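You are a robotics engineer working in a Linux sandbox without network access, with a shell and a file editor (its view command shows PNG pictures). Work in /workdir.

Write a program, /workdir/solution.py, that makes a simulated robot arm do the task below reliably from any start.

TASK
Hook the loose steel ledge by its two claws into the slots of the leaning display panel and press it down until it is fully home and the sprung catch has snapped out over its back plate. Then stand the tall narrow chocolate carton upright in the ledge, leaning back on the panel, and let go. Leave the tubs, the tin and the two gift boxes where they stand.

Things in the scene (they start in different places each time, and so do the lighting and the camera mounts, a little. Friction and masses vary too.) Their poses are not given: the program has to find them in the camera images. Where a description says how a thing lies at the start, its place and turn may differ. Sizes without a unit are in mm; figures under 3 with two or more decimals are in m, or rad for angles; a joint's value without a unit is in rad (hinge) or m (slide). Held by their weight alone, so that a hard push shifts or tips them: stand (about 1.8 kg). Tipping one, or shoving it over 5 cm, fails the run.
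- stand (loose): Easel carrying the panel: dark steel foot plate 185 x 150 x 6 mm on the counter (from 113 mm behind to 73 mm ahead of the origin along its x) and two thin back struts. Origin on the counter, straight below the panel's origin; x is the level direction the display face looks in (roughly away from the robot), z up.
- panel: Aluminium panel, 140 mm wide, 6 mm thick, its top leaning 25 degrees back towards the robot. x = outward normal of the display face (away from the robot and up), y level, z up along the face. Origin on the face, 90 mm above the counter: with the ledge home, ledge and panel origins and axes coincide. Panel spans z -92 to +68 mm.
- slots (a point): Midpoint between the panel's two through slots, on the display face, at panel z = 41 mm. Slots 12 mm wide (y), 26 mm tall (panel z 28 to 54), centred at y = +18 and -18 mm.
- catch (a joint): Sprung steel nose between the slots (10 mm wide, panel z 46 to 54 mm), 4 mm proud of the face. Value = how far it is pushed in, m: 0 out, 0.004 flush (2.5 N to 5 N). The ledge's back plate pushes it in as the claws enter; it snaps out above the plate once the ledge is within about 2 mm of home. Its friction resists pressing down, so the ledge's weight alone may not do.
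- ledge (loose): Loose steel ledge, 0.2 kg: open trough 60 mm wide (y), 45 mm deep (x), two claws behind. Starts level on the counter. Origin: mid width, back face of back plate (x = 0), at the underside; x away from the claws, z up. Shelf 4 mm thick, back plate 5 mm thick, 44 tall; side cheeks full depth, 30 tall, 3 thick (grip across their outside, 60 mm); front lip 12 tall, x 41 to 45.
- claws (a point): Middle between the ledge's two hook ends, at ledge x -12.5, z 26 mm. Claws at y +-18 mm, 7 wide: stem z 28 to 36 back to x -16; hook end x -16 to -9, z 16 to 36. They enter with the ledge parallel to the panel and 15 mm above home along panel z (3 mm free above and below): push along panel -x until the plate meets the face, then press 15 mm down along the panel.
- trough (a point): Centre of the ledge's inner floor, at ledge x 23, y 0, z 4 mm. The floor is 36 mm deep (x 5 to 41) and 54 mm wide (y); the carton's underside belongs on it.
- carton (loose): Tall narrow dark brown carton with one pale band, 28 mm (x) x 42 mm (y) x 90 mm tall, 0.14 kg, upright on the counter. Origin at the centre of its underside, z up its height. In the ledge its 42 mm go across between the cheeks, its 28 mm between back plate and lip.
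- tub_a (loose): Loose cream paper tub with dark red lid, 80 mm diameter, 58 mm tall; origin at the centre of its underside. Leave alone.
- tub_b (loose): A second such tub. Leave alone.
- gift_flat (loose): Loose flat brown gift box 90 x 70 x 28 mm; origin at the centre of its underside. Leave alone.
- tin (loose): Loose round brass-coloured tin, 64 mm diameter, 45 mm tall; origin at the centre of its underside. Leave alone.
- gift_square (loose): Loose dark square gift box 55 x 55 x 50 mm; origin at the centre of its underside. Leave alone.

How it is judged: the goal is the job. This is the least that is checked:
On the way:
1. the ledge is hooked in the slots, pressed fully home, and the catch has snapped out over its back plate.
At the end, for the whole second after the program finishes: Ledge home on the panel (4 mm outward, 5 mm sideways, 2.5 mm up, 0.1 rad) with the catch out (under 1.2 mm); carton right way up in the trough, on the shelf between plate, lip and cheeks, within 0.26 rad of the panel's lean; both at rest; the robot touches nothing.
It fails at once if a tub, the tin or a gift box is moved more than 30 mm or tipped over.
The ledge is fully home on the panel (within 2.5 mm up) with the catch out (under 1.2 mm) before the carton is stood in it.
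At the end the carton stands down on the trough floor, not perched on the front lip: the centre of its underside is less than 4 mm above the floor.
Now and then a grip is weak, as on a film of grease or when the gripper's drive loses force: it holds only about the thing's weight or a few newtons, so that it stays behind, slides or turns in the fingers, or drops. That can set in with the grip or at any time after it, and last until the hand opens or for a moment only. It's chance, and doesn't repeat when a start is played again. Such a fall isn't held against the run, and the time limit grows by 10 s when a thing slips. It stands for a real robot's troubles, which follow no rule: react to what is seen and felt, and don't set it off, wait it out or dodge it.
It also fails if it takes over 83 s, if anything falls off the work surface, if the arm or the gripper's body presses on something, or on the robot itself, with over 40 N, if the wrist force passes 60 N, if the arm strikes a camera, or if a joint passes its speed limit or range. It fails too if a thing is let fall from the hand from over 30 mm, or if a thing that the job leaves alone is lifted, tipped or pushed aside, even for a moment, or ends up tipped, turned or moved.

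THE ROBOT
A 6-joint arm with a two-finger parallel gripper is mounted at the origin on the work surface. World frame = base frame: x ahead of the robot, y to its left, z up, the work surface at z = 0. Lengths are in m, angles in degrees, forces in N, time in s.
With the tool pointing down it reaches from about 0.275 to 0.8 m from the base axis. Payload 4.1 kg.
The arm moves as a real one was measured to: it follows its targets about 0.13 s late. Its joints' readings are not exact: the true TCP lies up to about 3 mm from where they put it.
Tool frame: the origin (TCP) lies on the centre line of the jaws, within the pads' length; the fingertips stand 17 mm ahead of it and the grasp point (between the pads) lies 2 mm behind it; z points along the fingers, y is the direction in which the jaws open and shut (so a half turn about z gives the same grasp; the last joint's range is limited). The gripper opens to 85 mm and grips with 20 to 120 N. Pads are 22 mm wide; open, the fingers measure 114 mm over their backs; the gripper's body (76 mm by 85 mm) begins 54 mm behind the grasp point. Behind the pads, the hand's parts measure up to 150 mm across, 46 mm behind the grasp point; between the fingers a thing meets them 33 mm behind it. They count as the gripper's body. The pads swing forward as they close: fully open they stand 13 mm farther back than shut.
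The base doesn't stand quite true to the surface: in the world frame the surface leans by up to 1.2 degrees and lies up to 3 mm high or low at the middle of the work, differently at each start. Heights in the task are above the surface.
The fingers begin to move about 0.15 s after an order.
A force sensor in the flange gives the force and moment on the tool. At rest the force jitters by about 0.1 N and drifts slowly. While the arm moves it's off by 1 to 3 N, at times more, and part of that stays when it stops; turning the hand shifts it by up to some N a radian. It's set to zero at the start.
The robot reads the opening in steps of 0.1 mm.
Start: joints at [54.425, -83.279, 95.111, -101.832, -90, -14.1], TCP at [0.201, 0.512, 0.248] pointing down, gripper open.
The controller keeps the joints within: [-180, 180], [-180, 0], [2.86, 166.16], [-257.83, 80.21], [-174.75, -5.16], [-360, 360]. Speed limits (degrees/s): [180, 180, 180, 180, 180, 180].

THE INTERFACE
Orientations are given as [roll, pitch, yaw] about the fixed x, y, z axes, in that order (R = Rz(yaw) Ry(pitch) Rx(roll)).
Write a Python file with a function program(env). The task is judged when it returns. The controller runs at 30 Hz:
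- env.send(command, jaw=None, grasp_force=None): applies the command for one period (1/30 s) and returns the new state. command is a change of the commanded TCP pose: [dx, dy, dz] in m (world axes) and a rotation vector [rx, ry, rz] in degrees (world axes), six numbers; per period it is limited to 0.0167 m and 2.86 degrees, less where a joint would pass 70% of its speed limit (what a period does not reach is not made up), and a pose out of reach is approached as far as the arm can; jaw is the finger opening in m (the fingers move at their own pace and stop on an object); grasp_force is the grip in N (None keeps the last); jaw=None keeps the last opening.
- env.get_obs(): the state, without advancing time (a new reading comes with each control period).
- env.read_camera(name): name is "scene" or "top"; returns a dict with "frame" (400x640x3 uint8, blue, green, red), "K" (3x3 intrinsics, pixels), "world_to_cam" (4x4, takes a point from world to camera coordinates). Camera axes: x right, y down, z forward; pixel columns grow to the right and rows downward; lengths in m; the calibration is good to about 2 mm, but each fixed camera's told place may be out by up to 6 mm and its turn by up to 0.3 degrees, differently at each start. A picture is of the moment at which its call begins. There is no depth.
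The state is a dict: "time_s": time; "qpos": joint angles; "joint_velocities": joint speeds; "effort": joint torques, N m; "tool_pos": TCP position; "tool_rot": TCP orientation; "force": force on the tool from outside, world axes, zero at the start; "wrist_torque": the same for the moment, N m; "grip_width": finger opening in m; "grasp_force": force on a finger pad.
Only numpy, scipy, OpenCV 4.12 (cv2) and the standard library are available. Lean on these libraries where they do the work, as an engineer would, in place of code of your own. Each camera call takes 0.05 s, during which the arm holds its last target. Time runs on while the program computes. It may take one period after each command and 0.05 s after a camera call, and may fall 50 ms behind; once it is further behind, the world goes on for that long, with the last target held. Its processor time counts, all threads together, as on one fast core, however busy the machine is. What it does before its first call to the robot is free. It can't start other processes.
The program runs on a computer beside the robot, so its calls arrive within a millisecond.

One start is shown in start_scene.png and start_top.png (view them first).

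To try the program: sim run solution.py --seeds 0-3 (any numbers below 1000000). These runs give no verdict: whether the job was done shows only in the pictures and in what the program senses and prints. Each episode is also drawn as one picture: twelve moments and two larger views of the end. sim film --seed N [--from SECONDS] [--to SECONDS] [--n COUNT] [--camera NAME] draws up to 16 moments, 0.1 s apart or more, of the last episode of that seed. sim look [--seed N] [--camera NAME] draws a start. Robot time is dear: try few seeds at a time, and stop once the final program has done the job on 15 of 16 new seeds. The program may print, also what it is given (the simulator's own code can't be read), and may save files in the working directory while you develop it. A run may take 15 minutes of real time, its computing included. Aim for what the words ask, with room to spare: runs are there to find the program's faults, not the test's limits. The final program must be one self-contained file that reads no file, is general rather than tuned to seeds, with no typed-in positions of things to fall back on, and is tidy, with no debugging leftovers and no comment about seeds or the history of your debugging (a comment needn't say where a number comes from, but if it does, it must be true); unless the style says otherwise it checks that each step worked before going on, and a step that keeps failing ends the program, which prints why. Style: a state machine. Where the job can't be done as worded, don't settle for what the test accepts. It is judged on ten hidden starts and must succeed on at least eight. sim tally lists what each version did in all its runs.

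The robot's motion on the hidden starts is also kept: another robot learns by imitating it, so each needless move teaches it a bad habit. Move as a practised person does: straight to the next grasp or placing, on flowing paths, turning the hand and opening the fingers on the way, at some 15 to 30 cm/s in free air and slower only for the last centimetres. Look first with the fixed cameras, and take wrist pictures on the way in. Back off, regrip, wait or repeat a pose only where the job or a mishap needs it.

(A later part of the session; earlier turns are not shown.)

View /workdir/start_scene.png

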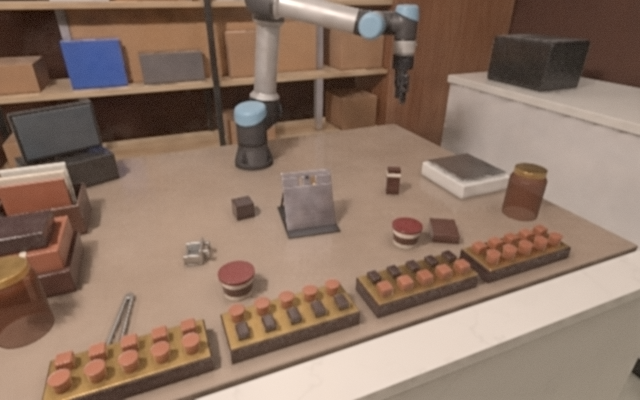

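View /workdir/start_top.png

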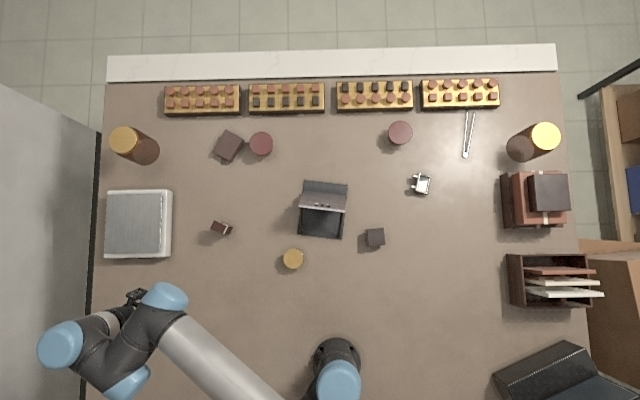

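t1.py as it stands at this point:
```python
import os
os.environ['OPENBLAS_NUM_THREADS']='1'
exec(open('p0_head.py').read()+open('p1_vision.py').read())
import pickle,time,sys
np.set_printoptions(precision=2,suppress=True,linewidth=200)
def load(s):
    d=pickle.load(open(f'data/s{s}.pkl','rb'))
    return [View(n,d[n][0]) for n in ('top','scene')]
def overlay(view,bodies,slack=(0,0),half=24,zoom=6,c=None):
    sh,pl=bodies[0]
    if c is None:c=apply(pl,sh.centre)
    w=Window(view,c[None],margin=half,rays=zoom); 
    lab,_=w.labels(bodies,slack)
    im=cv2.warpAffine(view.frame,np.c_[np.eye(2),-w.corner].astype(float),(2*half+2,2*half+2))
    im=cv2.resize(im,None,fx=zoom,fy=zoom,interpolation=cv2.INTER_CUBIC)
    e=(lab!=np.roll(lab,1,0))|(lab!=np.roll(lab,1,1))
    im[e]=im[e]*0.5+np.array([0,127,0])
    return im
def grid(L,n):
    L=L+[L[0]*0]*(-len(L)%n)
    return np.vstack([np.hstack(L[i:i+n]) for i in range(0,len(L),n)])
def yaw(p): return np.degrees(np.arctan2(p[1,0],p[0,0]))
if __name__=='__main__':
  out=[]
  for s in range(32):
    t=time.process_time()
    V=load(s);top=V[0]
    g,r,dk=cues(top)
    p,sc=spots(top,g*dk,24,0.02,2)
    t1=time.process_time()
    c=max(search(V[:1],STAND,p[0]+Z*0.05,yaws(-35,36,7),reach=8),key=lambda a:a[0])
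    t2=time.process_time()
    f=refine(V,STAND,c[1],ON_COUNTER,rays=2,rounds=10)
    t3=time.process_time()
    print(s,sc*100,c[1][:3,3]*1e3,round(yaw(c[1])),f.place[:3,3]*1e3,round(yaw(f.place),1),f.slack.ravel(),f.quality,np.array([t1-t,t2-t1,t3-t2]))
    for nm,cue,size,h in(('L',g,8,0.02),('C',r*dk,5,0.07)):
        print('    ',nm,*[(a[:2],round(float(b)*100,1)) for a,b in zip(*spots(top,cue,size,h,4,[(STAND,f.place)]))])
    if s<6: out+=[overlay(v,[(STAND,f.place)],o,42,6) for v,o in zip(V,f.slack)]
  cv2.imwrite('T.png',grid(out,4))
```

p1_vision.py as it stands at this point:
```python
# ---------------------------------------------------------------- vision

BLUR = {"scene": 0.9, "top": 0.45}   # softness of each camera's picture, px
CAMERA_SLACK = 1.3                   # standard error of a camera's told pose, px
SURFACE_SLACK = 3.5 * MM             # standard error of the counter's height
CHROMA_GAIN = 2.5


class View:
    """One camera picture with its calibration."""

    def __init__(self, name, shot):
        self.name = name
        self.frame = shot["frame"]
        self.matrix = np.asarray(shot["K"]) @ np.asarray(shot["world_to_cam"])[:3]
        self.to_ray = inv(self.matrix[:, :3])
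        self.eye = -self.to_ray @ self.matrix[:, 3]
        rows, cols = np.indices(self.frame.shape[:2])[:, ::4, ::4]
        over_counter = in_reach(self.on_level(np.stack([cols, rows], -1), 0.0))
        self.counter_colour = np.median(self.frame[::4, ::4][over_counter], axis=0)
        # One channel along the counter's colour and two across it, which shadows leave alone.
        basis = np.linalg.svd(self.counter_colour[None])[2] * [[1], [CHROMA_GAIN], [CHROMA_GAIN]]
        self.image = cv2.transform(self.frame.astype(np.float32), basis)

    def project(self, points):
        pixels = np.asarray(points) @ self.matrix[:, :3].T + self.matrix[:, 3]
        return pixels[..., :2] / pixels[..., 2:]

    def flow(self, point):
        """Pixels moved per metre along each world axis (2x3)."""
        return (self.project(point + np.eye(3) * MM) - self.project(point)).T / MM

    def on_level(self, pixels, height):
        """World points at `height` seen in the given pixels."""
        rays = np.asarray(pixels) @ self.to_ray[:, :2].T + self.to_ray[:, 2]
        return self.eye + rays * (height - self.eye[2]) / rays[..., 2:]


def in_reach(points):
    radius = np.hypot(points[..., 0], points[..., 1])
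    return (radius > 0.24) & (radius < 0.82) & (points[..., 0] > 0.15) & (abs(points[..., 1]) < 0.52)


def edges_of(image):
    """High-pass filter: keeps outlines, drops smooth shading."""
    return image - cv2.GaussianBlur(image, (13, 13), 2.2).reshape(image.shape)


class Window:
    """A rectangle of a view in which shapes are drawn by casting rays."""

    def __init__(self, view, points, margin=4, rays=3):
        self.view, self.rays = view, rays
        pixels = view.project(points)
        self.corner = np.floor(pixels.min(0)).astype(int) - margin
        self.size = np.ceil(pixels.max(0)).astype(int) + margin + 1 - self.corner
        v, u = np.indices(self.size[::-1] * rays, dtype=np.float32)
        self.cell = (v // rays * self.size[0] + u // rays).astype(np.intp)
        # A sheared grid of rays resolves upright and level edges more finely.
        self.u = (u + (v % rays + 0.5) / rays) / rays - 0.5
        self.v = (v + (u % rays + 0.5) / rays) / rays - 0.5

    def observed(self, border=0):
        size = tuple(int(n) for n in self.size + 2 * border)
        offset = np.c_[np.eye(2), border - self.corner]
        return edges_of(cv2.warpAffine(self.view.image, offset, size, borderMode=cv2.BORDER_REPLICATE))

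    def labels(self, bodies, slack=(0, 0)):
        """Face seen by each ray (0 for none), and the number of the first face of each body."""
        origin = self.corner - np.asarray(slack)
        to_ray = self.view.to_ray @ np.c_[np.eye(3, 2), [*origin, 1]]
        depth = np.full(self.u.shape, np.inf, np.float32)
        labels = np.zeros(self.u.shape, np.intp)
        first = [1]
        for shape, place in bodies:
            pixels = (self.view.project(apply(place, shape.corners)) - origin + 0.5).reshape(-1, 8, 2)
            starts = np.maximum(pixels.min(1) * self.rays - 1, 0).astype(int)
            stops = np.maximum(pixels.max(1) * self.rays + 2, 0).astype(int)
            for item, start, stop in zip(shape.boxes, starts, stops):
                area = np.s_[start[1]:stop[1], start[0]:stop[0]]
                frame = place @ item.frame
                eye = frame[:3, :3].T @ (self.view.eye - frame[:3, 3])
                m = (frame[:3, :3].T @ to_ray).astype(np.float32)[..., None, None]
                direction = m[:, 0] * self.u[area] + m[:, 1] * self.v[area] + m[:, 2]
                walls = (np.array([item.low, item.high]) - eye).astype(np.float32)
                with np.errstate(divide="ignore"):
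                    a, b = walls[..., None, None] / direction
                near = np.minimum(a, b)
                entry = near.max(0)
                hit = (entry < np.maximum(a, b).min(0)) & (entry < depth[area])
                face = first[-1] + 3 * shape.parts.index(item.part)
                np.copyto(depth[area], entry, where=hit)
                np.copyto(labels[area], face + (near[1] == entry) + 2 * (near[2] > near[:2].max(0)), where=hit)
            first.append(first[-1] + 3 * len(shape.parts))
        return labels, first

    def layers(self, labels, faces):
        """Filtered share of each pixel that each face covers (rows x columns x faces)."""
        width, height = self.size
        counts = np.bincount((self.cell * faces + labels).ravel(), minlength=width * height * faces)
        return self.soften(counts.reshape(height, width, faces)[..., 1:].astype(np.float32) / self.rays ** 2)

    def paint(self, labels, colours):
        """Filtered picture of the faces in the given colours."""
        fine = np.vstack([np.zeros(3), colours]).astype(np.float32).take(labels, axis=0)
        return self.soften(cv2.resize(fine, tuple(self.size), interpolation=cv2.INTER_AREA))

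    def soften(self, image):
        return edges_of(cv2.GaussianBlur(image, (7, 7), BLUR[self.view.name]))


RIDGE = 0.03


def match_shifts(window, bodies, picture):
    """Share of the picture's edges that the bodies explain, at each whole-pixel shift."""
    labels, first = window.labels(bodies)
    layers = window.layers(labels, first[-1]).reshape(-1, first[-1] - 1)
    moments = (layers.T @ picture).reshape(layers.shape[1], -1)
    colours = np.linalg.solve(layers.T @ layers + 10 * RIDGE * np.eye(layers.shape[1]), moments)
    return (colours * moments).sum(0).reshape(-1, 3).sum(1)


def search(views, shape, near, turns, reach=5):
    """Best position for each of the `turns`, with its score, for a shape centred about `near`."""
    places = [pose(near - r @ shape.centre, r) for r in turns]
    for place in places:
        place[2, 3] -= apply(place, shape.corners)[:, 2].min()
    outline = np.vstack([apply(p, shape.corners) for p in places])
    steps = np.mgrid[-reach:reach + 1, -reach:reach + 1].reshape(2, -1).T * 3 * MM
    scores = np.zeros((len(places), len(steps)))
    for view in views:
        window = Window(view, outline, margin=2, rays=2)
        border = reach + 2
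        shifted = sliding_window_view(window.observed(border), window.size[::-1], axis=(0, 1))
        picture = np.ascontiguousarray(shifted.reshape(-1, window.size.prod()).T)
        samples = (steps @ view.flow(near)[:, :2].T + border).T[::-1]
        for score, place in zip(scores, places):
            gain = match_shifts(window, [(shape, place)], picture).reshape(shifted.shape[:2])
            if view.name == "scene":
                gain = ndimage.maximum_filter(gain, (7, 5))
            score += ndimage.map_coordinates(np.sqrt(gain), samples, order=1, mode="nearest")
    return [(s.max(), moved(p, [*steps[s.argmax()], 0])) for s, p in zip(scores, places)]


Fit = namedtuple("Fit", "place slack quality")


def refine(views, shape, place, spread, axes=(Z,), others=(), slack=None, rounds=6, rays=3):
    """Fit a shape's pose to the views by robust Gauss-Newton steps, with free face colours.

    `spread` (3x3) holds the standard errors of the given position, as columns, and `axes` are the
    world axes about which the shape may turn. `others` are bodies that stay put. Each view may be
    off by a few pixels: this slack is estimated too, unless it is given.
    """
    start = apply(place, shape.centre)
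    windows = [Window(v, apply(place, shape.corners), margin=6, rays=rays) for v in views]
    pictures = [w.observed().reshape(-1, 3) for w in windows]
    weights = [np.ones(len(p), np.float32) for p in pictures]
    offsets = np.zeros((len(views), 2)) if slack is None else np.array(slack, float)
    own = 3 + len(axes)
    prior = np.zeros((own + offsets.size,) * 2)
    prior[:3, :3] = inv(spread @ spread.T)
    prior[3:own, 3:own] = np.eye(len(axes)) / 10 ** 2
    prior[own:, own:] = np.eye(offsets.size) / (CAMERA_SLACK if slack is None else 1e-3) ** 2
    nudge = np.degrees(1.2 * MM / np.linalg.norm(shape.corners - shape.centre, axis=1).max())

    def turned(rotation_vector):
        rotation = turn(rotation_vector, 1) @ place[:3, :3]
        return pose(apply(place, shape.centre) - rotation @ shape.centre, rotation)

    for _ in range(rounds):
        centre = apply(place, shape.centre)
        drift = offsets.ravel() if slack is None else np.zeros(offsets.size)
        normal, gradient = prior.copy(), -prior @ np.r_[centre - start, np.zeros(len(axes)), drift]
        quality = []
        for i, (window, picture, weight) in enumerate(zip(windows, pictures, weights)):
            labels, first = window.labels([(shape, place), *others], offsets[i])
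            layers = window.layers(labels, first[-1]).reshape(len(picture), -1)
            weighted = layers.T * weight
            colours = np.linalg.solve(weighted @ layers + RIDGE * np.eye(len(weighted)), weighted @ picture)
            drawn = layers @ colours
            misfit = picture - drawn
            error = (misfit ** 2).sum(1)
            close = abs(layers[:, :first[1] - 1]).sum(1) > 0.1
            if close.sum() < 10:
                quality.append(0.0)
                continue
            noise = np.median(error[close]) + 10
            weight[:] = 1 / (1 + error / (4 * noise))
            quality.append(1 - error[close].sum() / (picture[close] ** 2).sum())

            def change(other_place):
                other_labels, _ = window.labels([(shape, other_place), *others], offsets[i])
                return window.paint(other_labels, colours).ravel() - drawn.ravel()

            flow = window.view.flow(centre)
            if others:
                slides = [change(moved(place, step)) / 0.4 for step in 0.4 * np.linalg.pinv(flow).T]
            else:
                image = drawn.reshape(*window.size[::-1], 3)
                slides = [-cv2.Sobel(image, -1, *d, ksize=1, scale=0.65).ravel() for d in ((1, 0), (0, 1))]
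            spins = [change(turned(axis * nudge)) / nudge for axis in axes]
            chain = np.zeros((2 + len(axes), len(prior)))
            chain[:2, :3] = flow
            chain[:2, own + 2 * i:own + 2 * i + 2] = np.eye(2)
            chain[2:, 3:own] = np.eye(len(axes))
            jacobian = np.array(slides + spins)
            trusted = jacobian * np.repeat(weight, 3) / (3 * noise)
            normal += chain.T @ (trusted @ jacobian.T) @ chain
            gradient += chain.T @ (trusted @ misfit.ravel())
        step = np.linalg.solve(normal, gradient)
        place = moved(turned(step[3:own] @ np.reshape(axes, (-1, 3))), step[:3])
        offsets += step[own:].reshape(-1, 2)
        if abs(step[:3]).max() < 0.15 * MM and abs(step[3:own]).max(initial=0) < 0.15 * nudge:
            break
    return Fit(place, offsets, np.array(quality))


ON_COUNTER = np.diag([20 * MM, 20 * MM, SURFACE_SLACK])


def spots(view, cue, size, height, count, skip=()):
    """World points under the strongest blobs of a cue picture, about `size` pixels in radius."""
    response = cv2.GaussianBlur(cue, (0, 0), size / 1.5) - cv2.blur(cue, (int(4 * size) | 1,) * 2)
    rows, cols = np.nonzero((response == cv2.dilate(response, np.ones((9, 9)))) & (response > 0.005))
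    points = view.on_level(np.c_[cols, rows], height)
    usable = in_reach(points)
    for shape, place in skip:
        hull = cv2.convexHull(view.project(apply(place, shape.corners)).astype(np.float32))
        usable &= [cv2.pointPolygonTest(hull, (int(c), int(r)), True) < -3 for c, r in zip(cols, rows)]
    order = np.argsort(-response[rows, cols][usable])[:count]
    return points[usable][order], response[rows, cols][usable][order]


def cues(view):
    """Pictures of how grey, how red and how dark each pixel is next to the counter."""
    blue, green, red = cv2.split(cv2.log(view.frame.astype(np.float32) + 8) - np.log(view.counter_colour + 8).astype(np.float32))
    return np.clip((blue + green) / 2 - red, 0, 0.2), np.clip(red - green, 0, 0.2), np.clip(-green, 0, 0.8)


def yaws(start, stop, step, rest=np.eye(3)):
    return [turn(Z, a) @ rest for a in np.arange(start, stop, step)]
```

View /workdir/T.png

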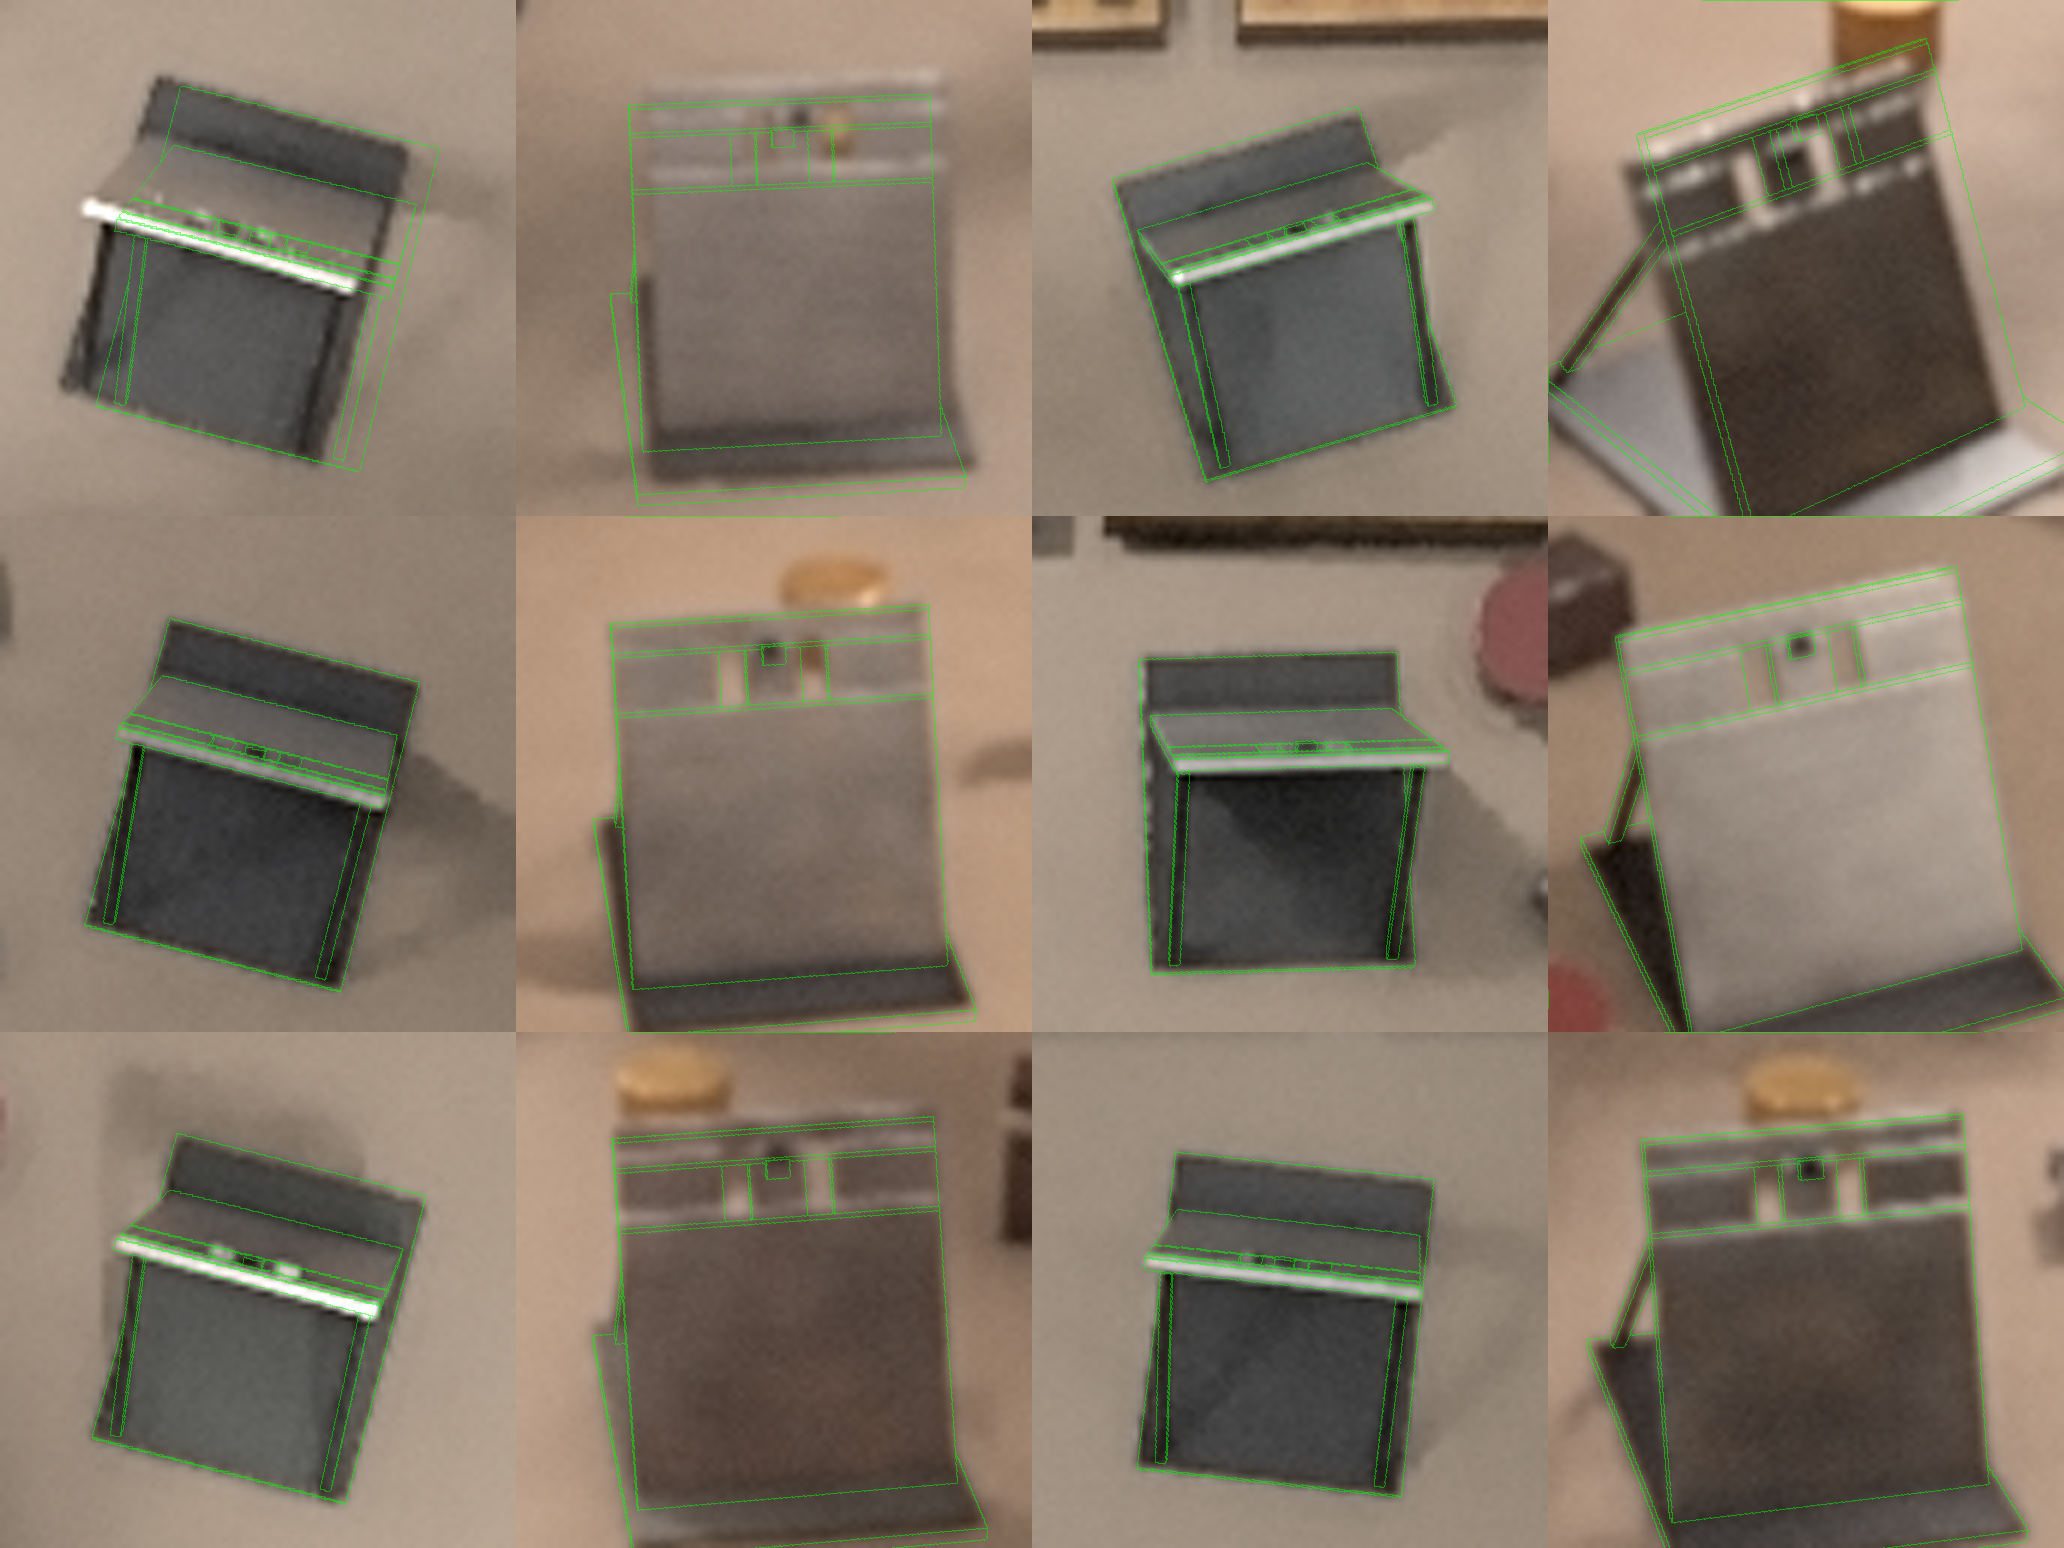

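```bash
cd /workdir; python3 - <<'E'
s=open('p1_vision.py').read()
a=s.index('def match_shifts');b=s.index('Fit = namedtuple')
s=s[:a]+'''def shifted_pictures(window, border):
    """The window's picture at every whole-pixel shift up to `border`, one column per channel."""
    shifted = sliding_window_view(window.observed(border), window.size[::-1], axis=(0, 1))
    return np.ascontiguousarray(shifted.reshape(-1, window.size.prod()).T)


def match_shifts(window, bodies, pictures):
    """Strength of the edges that the bodies explain in each shifted picture."""
    labels, first = window.labels(bodies)
    layers = window.layers(labels, first[-1]).reshape(-1, first[-1] - 1)
    moments = layers.T @ pictures
    colours = np.linalg.solve(layers.T @ layers + 10 * RIDGE * np.eye(len(moments)), moments)
    side = int(np.sqrt(pictures.shape[1] // 3))
    return np.sqrt(abs((colours * moments).sum(0).reshape(side, side, 3).sum(2)))


def align(view, bodies, border=4):
    """Whole-pixel shift of the bodies that best matches the view; small shifts are preferred."""
    shape, place = bodies[0]
    window = Window(view, apply(place, shape.corners), rays=2)
    gain = match_shifts(window, bodies, shifted_pictures(window, border))
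    shifts = np.mgrid[-border:border + 1, -border:border + 1][::-1].reshape(2, -1).T
    return shifts[np.argmax(gain.ravel() * (1 - 0.008 * (shifts ** 2).sum(1)))].astype(float)


def search(views, shape, near, turns, reach=4):
    """Poses of a shape resting about `near`, one for each of the `turns`, the best match first."""
    places = [pose(near - r @ shape.centre, r) for r in turns]
    for place in places:
        place[2, 3] -= apply(place, shape.corners)[:, 2].min()
    outline = np.vstack([apply(p, shape.corners) for p in places])
    steps = np.mgrid[-reach:reach + 1, -reach:reach + 1].reshape(2, -1).T * 3 * MM
    scores = np.zeros((len(places), len(steps)))
    for view in views:
        window = Window(view, outline, margin=2, rays=2)
        border = reach + (3 if view.name == "scene" else 0)
        pictures = shifted_pictures(window, border)
        samples = (steps @ view.flow(near)[:, :2].T + border).T[::-1]
        for score, place in zip(scores, places):
            gain = match_shifts(window, [(shape, place)], pictures)
            if view.name == "scene":
                gain = ndimage.maximum_filter(gain, (7, 5))
            score += ndimage.map_coordinates(gain, samples, order=1, mode="nearest")
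    return [moved(places[i], [*steps[scores[i].argmax()], 0]) for i in np.argsort(-scores.max(1))]


'''+s[b:]
s=s.replace("def refine(views, shape, place, spread, axes=(Z,), others=(), slack=None, rounds=6, rays=3):","def refine(views, shape, place, spread, axes=(10 * Z,), others=(), slack=None, rounds=8, rays=3):")
s=s.replace('''`spread` (3x3) holds the standard errors of the given position, as columns, and `axes` are the
    world axes about which the shape may turn. `others`''','''The columns of `spread` are the standard errors of the given position, and `axes` those of its
    turn (rotation vectors in degrees, about which alone it may turn). `others`''')
s=s.replace("offsets = np.zeros((len(views), 2)) if slack is None else np.array(slack, float)","offsets = np.array([align(v, [(shape, place)]) for v in views] if slack is None else slack, float)")
s=s.replace("    own = 3 + len(axes)\n","    own = 3 + len(axes)\n    leeway = np.linalg.norm(axes, axis=1)\n    axes, angles = axes / leeway[:, None], np.zeros(len(axes))\n")
s=s.replace("np.eye(len(axes)) / 10 ** 2","np.diag(leeway ** -2.0)").replace("np.r_[centre - start, np.zeros(len(axes)), drift]","np.r_[centre - start, angles, drift]")
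s=s.replace("step[3:own] @ np.reshape(axes, (-1, 3))), step[:3])","step[3:own] @ axes), step[:3])\n        angles += step[3:own]")
a=s.index('def spots')
s=s[:a]+'''def cues(view):
    """Pictures of how much greyer, redder and darker than the counter each pixel is."""
    ratio = cv2.log((view.frame + np.float32(8)) / np.float32(view.counter_colour + 8))
    blue, green, red = cv2.split(cv2.GaussianBlur(ratio, (5, 5), 0.8))
    grey = (blue + green) / 2 - red
    grey[cv2.dilate(blue - red, np.ones((9, 9))) > 0.5] = 0   # the arm's blue caps
    return np.clip(grey, 0, 0.2), np.clip(red - green, 0, 0.2), np.clip(-green, 0, 1.0)


def spots(view, cue, size, height, skip=()):
    """World points at `height` under a cue picture's blobs of radius `size` px, strongest first."""
    response = cv2.GaussianBlur(cue, (0, 0), size / 1.5) - cv2.blur(cue, (4 * size + 1,) * 2)
    rows, cols = np.nonzero((response == cv2.dilate(response, np.ones((11, 11)))) & (response > 0.004))
    points = view.on_level(np.c_[cols, rows], height)
    usable = in_reach(points)
    for shape, place in skip:
        hull = cv2.convexHull(view.project(apply(place, shape.corners)).astype(np.float32))
        usable &= [cv2.pointPolygonTest(hull, (int(c), int(r)), True) < -3 for c, r in zip(cols, rows)]
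    strength = response[rows, cols][usable]
    order = np.argsort(-strength)
    return points[usable][order][strength[order] > 0.4 * strength.max(initial=0)]


def yaws(start, stop, step, rest=np.eye(3)):
    return [turn(Z, a) @ rest for a in np.arange(start, stop, step)]


def find_stand(views):
    top = views[0]
    grey, _, dark = cues(top)
    for near in spots(top, grey * dark, 24, 0.0)[:2]:
        mask = cv2.morphologyEx(np.uint8((grey > 0.08) & (dark > 0.12)), cv2.MORPH_OPEN, np.ones((3, 3)))
        _, blobs = cv2.connectedComponents(cv2.morphologyEx(mask, cv2.MORPH_CLOSE, np.ones((21, 1))))
        column, row = top.project(near).astype(int)
        foot = top.on_level(np.argwhere(blobs == blobs[row, column])[:, ::-1], 6 * MM)
        centre, _, angle = cv2.minAreaRect(foot[:, :2].astype(np.float32))
        angle = (angle + 45) % 90 - 45
        guess = search([top], STAND, np.r_[centre, 0.07], yaws(angle - 4, angle + 5, 4), reach=6)[0]
        fit = refine(views, STAND, guess, ON_COUNTER, (0.5 * X, 0.5 * Y, 5 * Z), rays=2)
        if fit.quality.mean() > 0.45:
            return fit
    return None


def find_ledge(views, stand):
    top = views[0]
    fits = []
    for near in spots(top, cues(top)[0], 8, 0.02, [(STAND, stand)])[:2]:
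        guesses = search([top], LEDGE, near, yaws(0, 360, 12))
        fits += [refine([top], LEDGE, g, ON_COUNTER, rounds=3, slack=[(0, 0)]) for g in guesses[:5]]
    best = max(fits, key=lambda f: f.quality[0])
    print('      ',[(round(np.degrees(np.arctan2(f.place[1,0],f.place[0,0]))),round(float(f.quality[0]),2)) for f in fits])
    return refine(views, LEDGE, best.place, ON_COUNTER)


def find_carton(views, stand):
    top = views[0]
    _, red, dark = cues(top)
    narrow = cv2.morphologyEx(red * dark, cv2.MORPH_TOPHAT, cv2.getStructuringElement(cv2.MORPH_ELLIPSE, (17, 17)))
    fits = []
    for near in spots(top, narrow, 5, 0.06, [(STAND, stand)])[:3]:
        guesses = search(views, CARTON, near, yaws(0, 180, 15))
        fits += [refine(views, CARTON, g, ON_COUNTER, rounds=4) for g in guesses[:2]]
    print('      ',[(f.place[:2,3],round(np.degrees(np.arctan2(f.place[1,0],f.place[0,0]))),f.quality) for f in fits])
    best = max(fits, key=lambda f: f.quality.sum())
    return refine(views, CARTON, best.place, ON_COUNTER)


'''
s=s.replace("(radius < 0.82) & (points[..., 0] > 0.15)","(radius < 0.79) & (points[..., 0] > 0.15)")
open('p1_vision.py','w').write(s)
s=open('t1.py').read()
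s=s[:s.index("if __name__")]+'''if __name__=='__main__':
  oL=[];oC=[];oS=[]
  a,b=map(int,sys.argv[1:3])
  for s in range(a,b):
    t=time.process_time()
    V=load(s)
    f=find_stand(V);t1=time.process_time()
    l=find_ledge(V,f.place);t2=time.process_time()
    c=find_carton(V,f.place);t3=time.process_time()
    for n,k,dt in(('S',f,t1-t),('L',l,t2-t1),('C',c,t3-t2)):
        print(s,n,k.place[:3,3]*1e3,Rotation.from_matrix(k.place[:3,:3]).as_euler('xyz',degrees=True),k.slack.ravel(),k.quality,round(dt,2))
    oS+=[overlay(v,[(STAND,f.place)],o,42,3) for v,o in zip(V,f.slack)]
    oL+=[overlay(v,[(LEDGE,l.place)],o,18,6) for v,o in zip(V,l.slack)]
    oC+=[overlay(v,[(CARTON,c.place)],o,20,6) for v,o in zip(V,c.slack)]
  for n,o in(('S',oS),('L',oL),('C',oC)):cv2.imwrite(n+'.png',grid(o,8))
'''
open('t1.py','w').write(s)
E
python3 t1.py 0 32
```

View /workdir/L.png

View /workdir/C.png

```text
       [(-48, 0.75), (132, 0.54), (-55, 0.34), (-40, 0.26), (-156, 0.16), (-11, 0.24), (-106, 0.2), (73, 0.24), (-47, 0.26), (170, 0.2)]
       [(array([0.64, 0.39]), 79, array([0.38, 0.12])), (array([0.64, 0.39]), 88, array([0.4 , 0.13])), (array([0.56, 0.3 ]), 104, array([0.72, 0.44])), (array([0.56, 0.3 ]), 94, array([0.51, 0.45])), (array([0.67, 0.38]), 87, array([0.24, 0.18])), (array([0.66, 0.38]), 78, array([0.22, 0.21]))]
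0 S [537.63  57.27   5.38] [  0.23   0.49 -16.69] [-0.12 -1.26 -0.51 -2.29] [0.82 0.64] 0.13
0 L [ 468.98 -230.1     3.31] [  0.     0.   -47.76] [-0.38 -0.88 -0.57 -1.39] [0.76 0.59] 0.12
0 C [553.25 303.43   8.13] [  0.     0.   103.82] [ 0.1  -1.35 -0.32 -2.48] [0.71 0.75] 0.12
       [(-85, 0.63), (-91, 0.44), (-119, 0.19), (-72, 0.14), (-109, 0.13), (169, 0.22), (-47, 0.25), (-36, 0.23), (-10, 0.26), (178, 0.2)]
       [(array([0.51, 0.37]), 71, array([0.72, 0.81])), (array([0.52, 0.37]), 67, array([0.57, 0.85]))]
1 S [683.92 -35.3   -4.85] [ 0.44  1.07 15.66] [-1.71  0.47 -1.12  1.56] [0.81 0.79] 0.17
1 L [ 596.01 -305.6    -1.26] [  0.     0.   -85.24] [-1.36  0.15 -0.91  0.3 ] [0.62 0.52] 0.13
1 C [514.82 373.58  -2.65] [ 0.    0.   68.79] [-0.86 -0.27 -0.84  0.67] [0.66 0.86] 0.06
       [(-12, 0.25), (-37, 0.29), (-107, 0.18), (-47, 0.26), (75, 0.21), (96, 0.67), (-84, 0.44), (87, 0.24), (-94, 0.27), (2, 0.13)]
       [(array([0.66, 0.38]), 74, array([0.41, 0.16])), (array([0.66, 0.38]), 63, array([0.36, 0.17])), (array([0.52, 0.26]), 3, array([0.69, 0.78])), (array([0.52, 0.26]), 13, array([0.5 , 0.81])), (array([0.62, 0.4 ]), 74, array([0.47, 0.19])), (array([0.62, 0.4 ]), 63, array([0.4, 0.2]))]
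2 S [608.22  26.25   1.18] [  0.51   0.32 -14.11] [-0.03 -0.31 -0.12 -0.49] [0.8  0.65] 0.09
2 L [ 584.63 -290.32   -0.22] [ 0.    0.   95.28] [0.06 0.07 0.07 0.08] [0.68 0.47] 0.12
2 C [516.41 257.33   4.62] [0.   0.   4.52] [-0.01 -0.47 -0.18 -0.81] [0.7  0.78] 0.12
       [(-10, 0.29), (73, 0.29), (-108, 0.22), (169, 0.27), (-118, 0.2), (48, 0.57), (-130, 0.46), (145, 0.3), (56, 0.32), (-123, 0.34)]
       [(array([0.53, 0.28]), 87, array([0.69, 0.82])), (array([0.53, 0.28]), 81, array([0.49, 0.85])), (array([0.72, 0.2 ]), 0, array([0.28, 0.18])), (array([0.72, 0.19]), 13, array([0.37, 0.15])), (array([0.66, 0.36]), 31, array([0.56, 0.15])), (array([0.65, 0.37]), 108, array([0.41, 0.19]))]
3 S [ 679.51 -124.42   -0.57] [ 0.09 -0.3   2.96] [0.45 0.3  0.41 0.23] [0.81 0.76] 0.1
3 L [ 604.64 -324.25   -2.04] [ 0.    0.   48.56] [0.5  0.66 0.53 0.76] [0.59 0.5 ] 0.13
3 C [527.38 278.8   -0.77] [ 0.    0.   85.54] [0.2  0.2  0.25 0.1 ] [0.65 0.85] 0.13
       [(179, 0.36), (169, 0.36), (-9, 0.37), (-1, 0.23), (-95, 0.23), (-130, 0.45), (-119, 0.24), (49, 0.32), (-143, 0.24), (58, 0.26)]
       [(array([0.49, 0.26]), 59, array([0.78, 0.86])), (array([0.49, 0.26]), 48, array([0.45, 0.84]))]
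4 S [630.75  59.03   1.92] [ -0.21   0.69 -14.51] [ 0.33 -0.37  0.12 -0.84] [0.83 0.7 ] 0.14
4 L [ 602.39 -231.09    1.96] [   0.      0.   -126.76] [-0.57 -0.61 -0.6  -0.73] [0.5  0.75] 0.13
4 C [493.61 260.73   5.23] [ 0.    0.   57.12] [ 0.46 -0.25  0.3  -0.98] [0.8  0.89] 0.06
       [(72, 0.45), (62, 0.29), (-109, 0.19), (81, 0.23), (-35, 0.18), (-46, 0.31), (-36, 0.29), (-105, 0.22), (-11, 0.22), (73, 0.25)]
       [(array([ 0.38, -0.3 ]), 80, array([0.82, 0.79])), (array([ 0.38, -0.31]), 90, array([0.52, 0.77])), (array([ 0.38, -0.3 ]), 58, array([0.03, 0.71])), (array([ 0.38, -0.3 ]), 65, array([0.13, 0.76]))]
5 S [652.29  30.36  -0.81] [ 0.6   0.39 -7.5 ] [-0.42 -0.01 -0.34  0.27] [0.81 0.73] 0.1
5 L [500.41 251.69   0.2 ] [ 0.    0.   71.74] [-0.43 -0.27 -0.48 -0.03] [0.47 0.64] 0.12
5 C [ 379.88 -305.08   -3.59] [ 0.    0.   83.15] [-0.99  0.21 -0.8   0.47] [0.82 0.85] 0.1
       [(169, 0.27), (178, 0.25), (0, 0.24), (-9, 0.27), (-47, 0.2), (-157, 0.59), (22, 0.45), (-165, 0.44), (17, 0.37), (-71, 0.21)]
       [(array([ 0.6 , -0.26]), 0, array([0.69, 0.79])), (array([ 0.6 , -0.26]), 168, array([0.43, 0.76]))]
6 S [522.46 -79.38   0.37] [ 0.05  0.5  -3.54] [ 0.15 -0.06  0.09 -0.22] [0.83 0.67] 0.1
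6 L [531.06 407.07   0.89] [   0.      0.   -157.09] [ 0.54  0.1   0.53 -0.57] [0.62 0.69] 0.12
6 C [ 603.89 -262.75    0.09] [0.   0.   0.69] [ 0.   -0.01 -0.   -0.02] [0.67 0.79] 0.06
       [(-11, 0.25), (-117, 0.18), (169, 0.22), (-108, 0.15), (63, 0.18), (35, 0.53), (-145, 0.45), (29, 0.51), (-152, 0.27), (121, 0.2)]
       [(array([0.56, 0.31]), 15, array([0.68, 0.89])), (array([0.56, 0.31]), 8, array([0.57, 0.82])), (array([0.61, 0.36]), 60, array([0.36, 0.18])), (array([0.59, 0.35]), 151, array([0.26, 0.35])), (array([0.71, 0.23]), 15, array([0.3, 0.1])), (array([0.71, 0.24]), 1, array([0.31, 0.09]))]
7 S [535.36  50.61   2.11] [ 0.61  0.42 -9.06] [ 0.88 -0.09  0.67 -0.99] [0.7  0.89] 0.13
7 L [ 473.08 -218.01   -0.03] [ 0.    0.   32.25] [0.47 0.12 0.43 0.02] [0.63 0.66] 0.15
7 C [558.89 305.88   6.12] [ 0.    0.   16.11] [ 1.08  0.06  0.87 -1.26] [0.66 0.89] 0.12
       [(83, 0.64), (-97, 0.31), (75, 0.28), (168, 0.16), (-23, 0.15), (169, 0.41), (179, 0.37), (-10, 0.38), (-3, 0.36), (-96, 0.19)]
       [(array([ 0.41, -0.32]), 79, array([0.77, 0.67])), (array([ 0.41, -0.32]), 86, array([0.52, 0.77]))]
8 S [601.89  49.77  -3.48] [ 0.12  0.35 10.2 ] [0.31 0.85 0.54 1.27] [0.83 0.79] 0.1
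8 L [522.65 275.09  -3.45] [ 0.    0.   82.15] [0.18 0.95 0.54 1.52] [0.69 0.78] 0.12
8 C [ 407.9  -320.18   -2.65] [ 0.    0.   82.01] [0.9  0.35 0.85 0.57] [0.72 0.78] 0.06
       [(134, 0.66), (-47, 0.45), (143, 0.4), (-38, 0.31), (-132, 0.26), (-48, 0.28), (-37, 0.29), (-107, 0.22), (73, 0.27), (-10, 0.27)]
       [(array([ 0.4 , -0.38]), 0, array([0.82, 0.83])), (array([ 0.4 , -0.38]), 169, array([0.69, 0.83])), (array([ 0.4 , -0.37]), 79, array([0.39, 0.54])), (array([ 0.4 , -0.35]), 15, array([0.16, 0.47]))]
9 S [562.08  82.38   1.04] [-0.03  1.04  9.85] [-0.55 -0.48 -0.63 -0.51] [0.79 0.76] 0.16
9 L [524.09 370.3    0.34] [  0.     0.   134.59] [-0.53 -0.38 -0.61 -0.03] [0.73 0.6 ] 0.13
9 C [ 405.78 -382.14    5.22] [ 0.    0.   -0.56] [ 0.02 -0.43 -0.11 -0.77] [0.84 0.83] 0.09
       [(-105, 0.6), (-98, 0.41), (74, 0.23), (83, 0.24), (-116, 0.17), (-2, 0.29), (-9, 0.27), (179, 0.22), (170, 0.26), (-47, 0.23)]
       [(array([0.49, 0.26]), 17, array([0.67, 0.81])), (array([0.49, 0.26]), 24, array([0.46, 0.84]))]
10 S [638.12   4.56  -0.47] [  0.17   0.38 -12.31] [0.77 0.4  0.72 0.08] [0.84 0.74] 0.14
10 L [ 570.25 -272.62   -1.87] [   0.      0.   -103.16] [0.9  0.65 0.84 0.75] [0.62 0.72] 0.13
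10 C [488.9  259.53   2.56] [ 0.    0.   18.15] [ 0.88  0.19  0.82 -0.64] [0.67 0.82] 0.06
       [(170, 0.51), (179, 0.41), (-94, 0.28), (-106, 0.21), (160, 0.23), (-82, 0.55), (11, 0.28), (98, 0.35), (-74, 0.29), (-168, 0.23)]
       [(array([ 0.5, -0.4]), 56, array([0.6 , 0.24])), (array([ 0.5, -0.4]), 76, array([0.15, 0.29])), (array([ 0.5 , -0.41]), 47, array([0.84, 0.7 ])), (array([ 0.5 , -0.41]), 59, array([0.53, 0.78]))]
11 S [577.67  95.52  -2.27] [ -0.08   0.13 -15.91] [-0.59  0.3  -0.4   0.93] [0.79 0.66] 0.09
11 L [347.95 271.05   0.07] [  0.     0.   -81.41] [-1.8  -0.81 -2.07  0.23] [0.57 0.3 ] 0.13
11 C [ 500.51 -412.85   -0.53] [ 0.    0.   48.35] [-0.89  0.02 -0.65 -0.07] [0.84 0.7 ] 0.11
       [(-10, 0.39), (170, 0.4), (-36, 0.18), (-2, 0.24), (179, 0.21), (63, 0.54), (69, 0.54), (-117, 0.33), (-109, 0.31), (156, 0.2)]
       [(array([0.53, 0.29]), 26, array([0.68, 0.67])), (array([0.53, 0.29]), 20, array([0.74, 0.63])), (array([ 0.7 , -0.25]), 153, array([0.19, 0.19])), (array([ 0.7 , -0.25]), 165, array([0.16, 0.21])), (array([0.72, 0.25]), 0, array([0.23, 0.08])), (array([0.72, 0.25]), 166, array([0.14, 0.07]))]
12 S [704.   101.39  -2.  ] [ -0.01  -0.15 -10.96] [-0.57  0.29 -0.36  0.77] [0.76 0.62] 0.09
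12 L [ 498.95 -374.14   -2.52] [ 0.   0.  64.8] [-0.43  0.63 -0.18  0.93] [0.56 0.55] 0.14
12 C [530.74 291.67  -4.33] [ 0.    0.   23.62] [-0.59  0.14 -0.47  0.85] [0.79 0.67] 0.15
       [(50, 0.52), (60, 0.25), (-130, 0.31), (133, 0.23), (166, 0.14), (-47, 0.28), (-36, 0.32), (-106, 0.18), (-11, 0.2), (-58, 0.22)]
       [(array([0.45, 0.26]), 56, array([0.62, 0.84])), (array([0.45, 0.26]), 47, array([0.58, 0.84])), (array([0.35, 0.13]), 75, array([0.31, 0.07])), (array([0.35, 0.14]), 61, array([0.22, 0.07])), (array([0.72, 0.34]), 2, array([0.33, 0.1 ])), (array([0.71, 0.32]), 168, array([0.19, 0.09]))]
13 S [630.79 -20.25  -0.39] [-0.01  0.83 -8.01] [-0.74 -0.2  -0.65  0.08] [0.8  0.72] 0.12
13 L [ 584.88 -295.93   -0.98] [ 0.    0.   51.07] [-0.49  0.19 -0.31  0.32] [0.53 0.71] 0.14
13 C [447.25 255.98   2.24] [ 0.    0.   52.89] [-0.46 -0.42 -0.56 -0.34] [0.64 0.85] 0.13
       [(-12, 0.3), (169, 0.27), (-2, 0.23), (177, 0.23), (-95, 0.18), (-108, 0.54), (72, 0.39), (159, 0.33), (167, 0.27), (-23, 0.29)]
       [(array([ 0.4 , -0.22]), 33, array([0.1 , 0.91])), (array([ 0.4 , -0.21]), 40, array([0.05, 0.88])), (array([0.67, 0.39]), 30, array([0.45, 0.05])), (array([0.67, 0.39]), 18, array([0.34, 0.04]))]
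14 S [599.51  26.93  -0.08] [ 0.21 -0.1  12.88] [-0.58 -0.19 -0.52  0.06] [0.75 0.79] 0.11
14 L [580.21 260.49  -1.21] [   0.      0.   -108.03] [-0.43  0.09 -0.33  0.59] [0.59 0.6 ] 0.13
14 C [ 408.66 -218.4    -0.13] [ 0.    0.   33.57] [-0.39 -0.39 -0.42 -0.42] [0.66 0.9 ] 0.1
Traceback (most recent call last):
  File "/workdir/t1.py", line 30, in <module>
    l=find_ledge(V,f.place);t2=time.process_time()
                   ^^^^^^^
AttributeError: 'NoneType' object has no attribute 'place'
```

```text
The path /workdir/L.png does not exist. Please provide a valid path.
```

```text
The path /workdir/C.png does not exist. Please provide a valid path.
```

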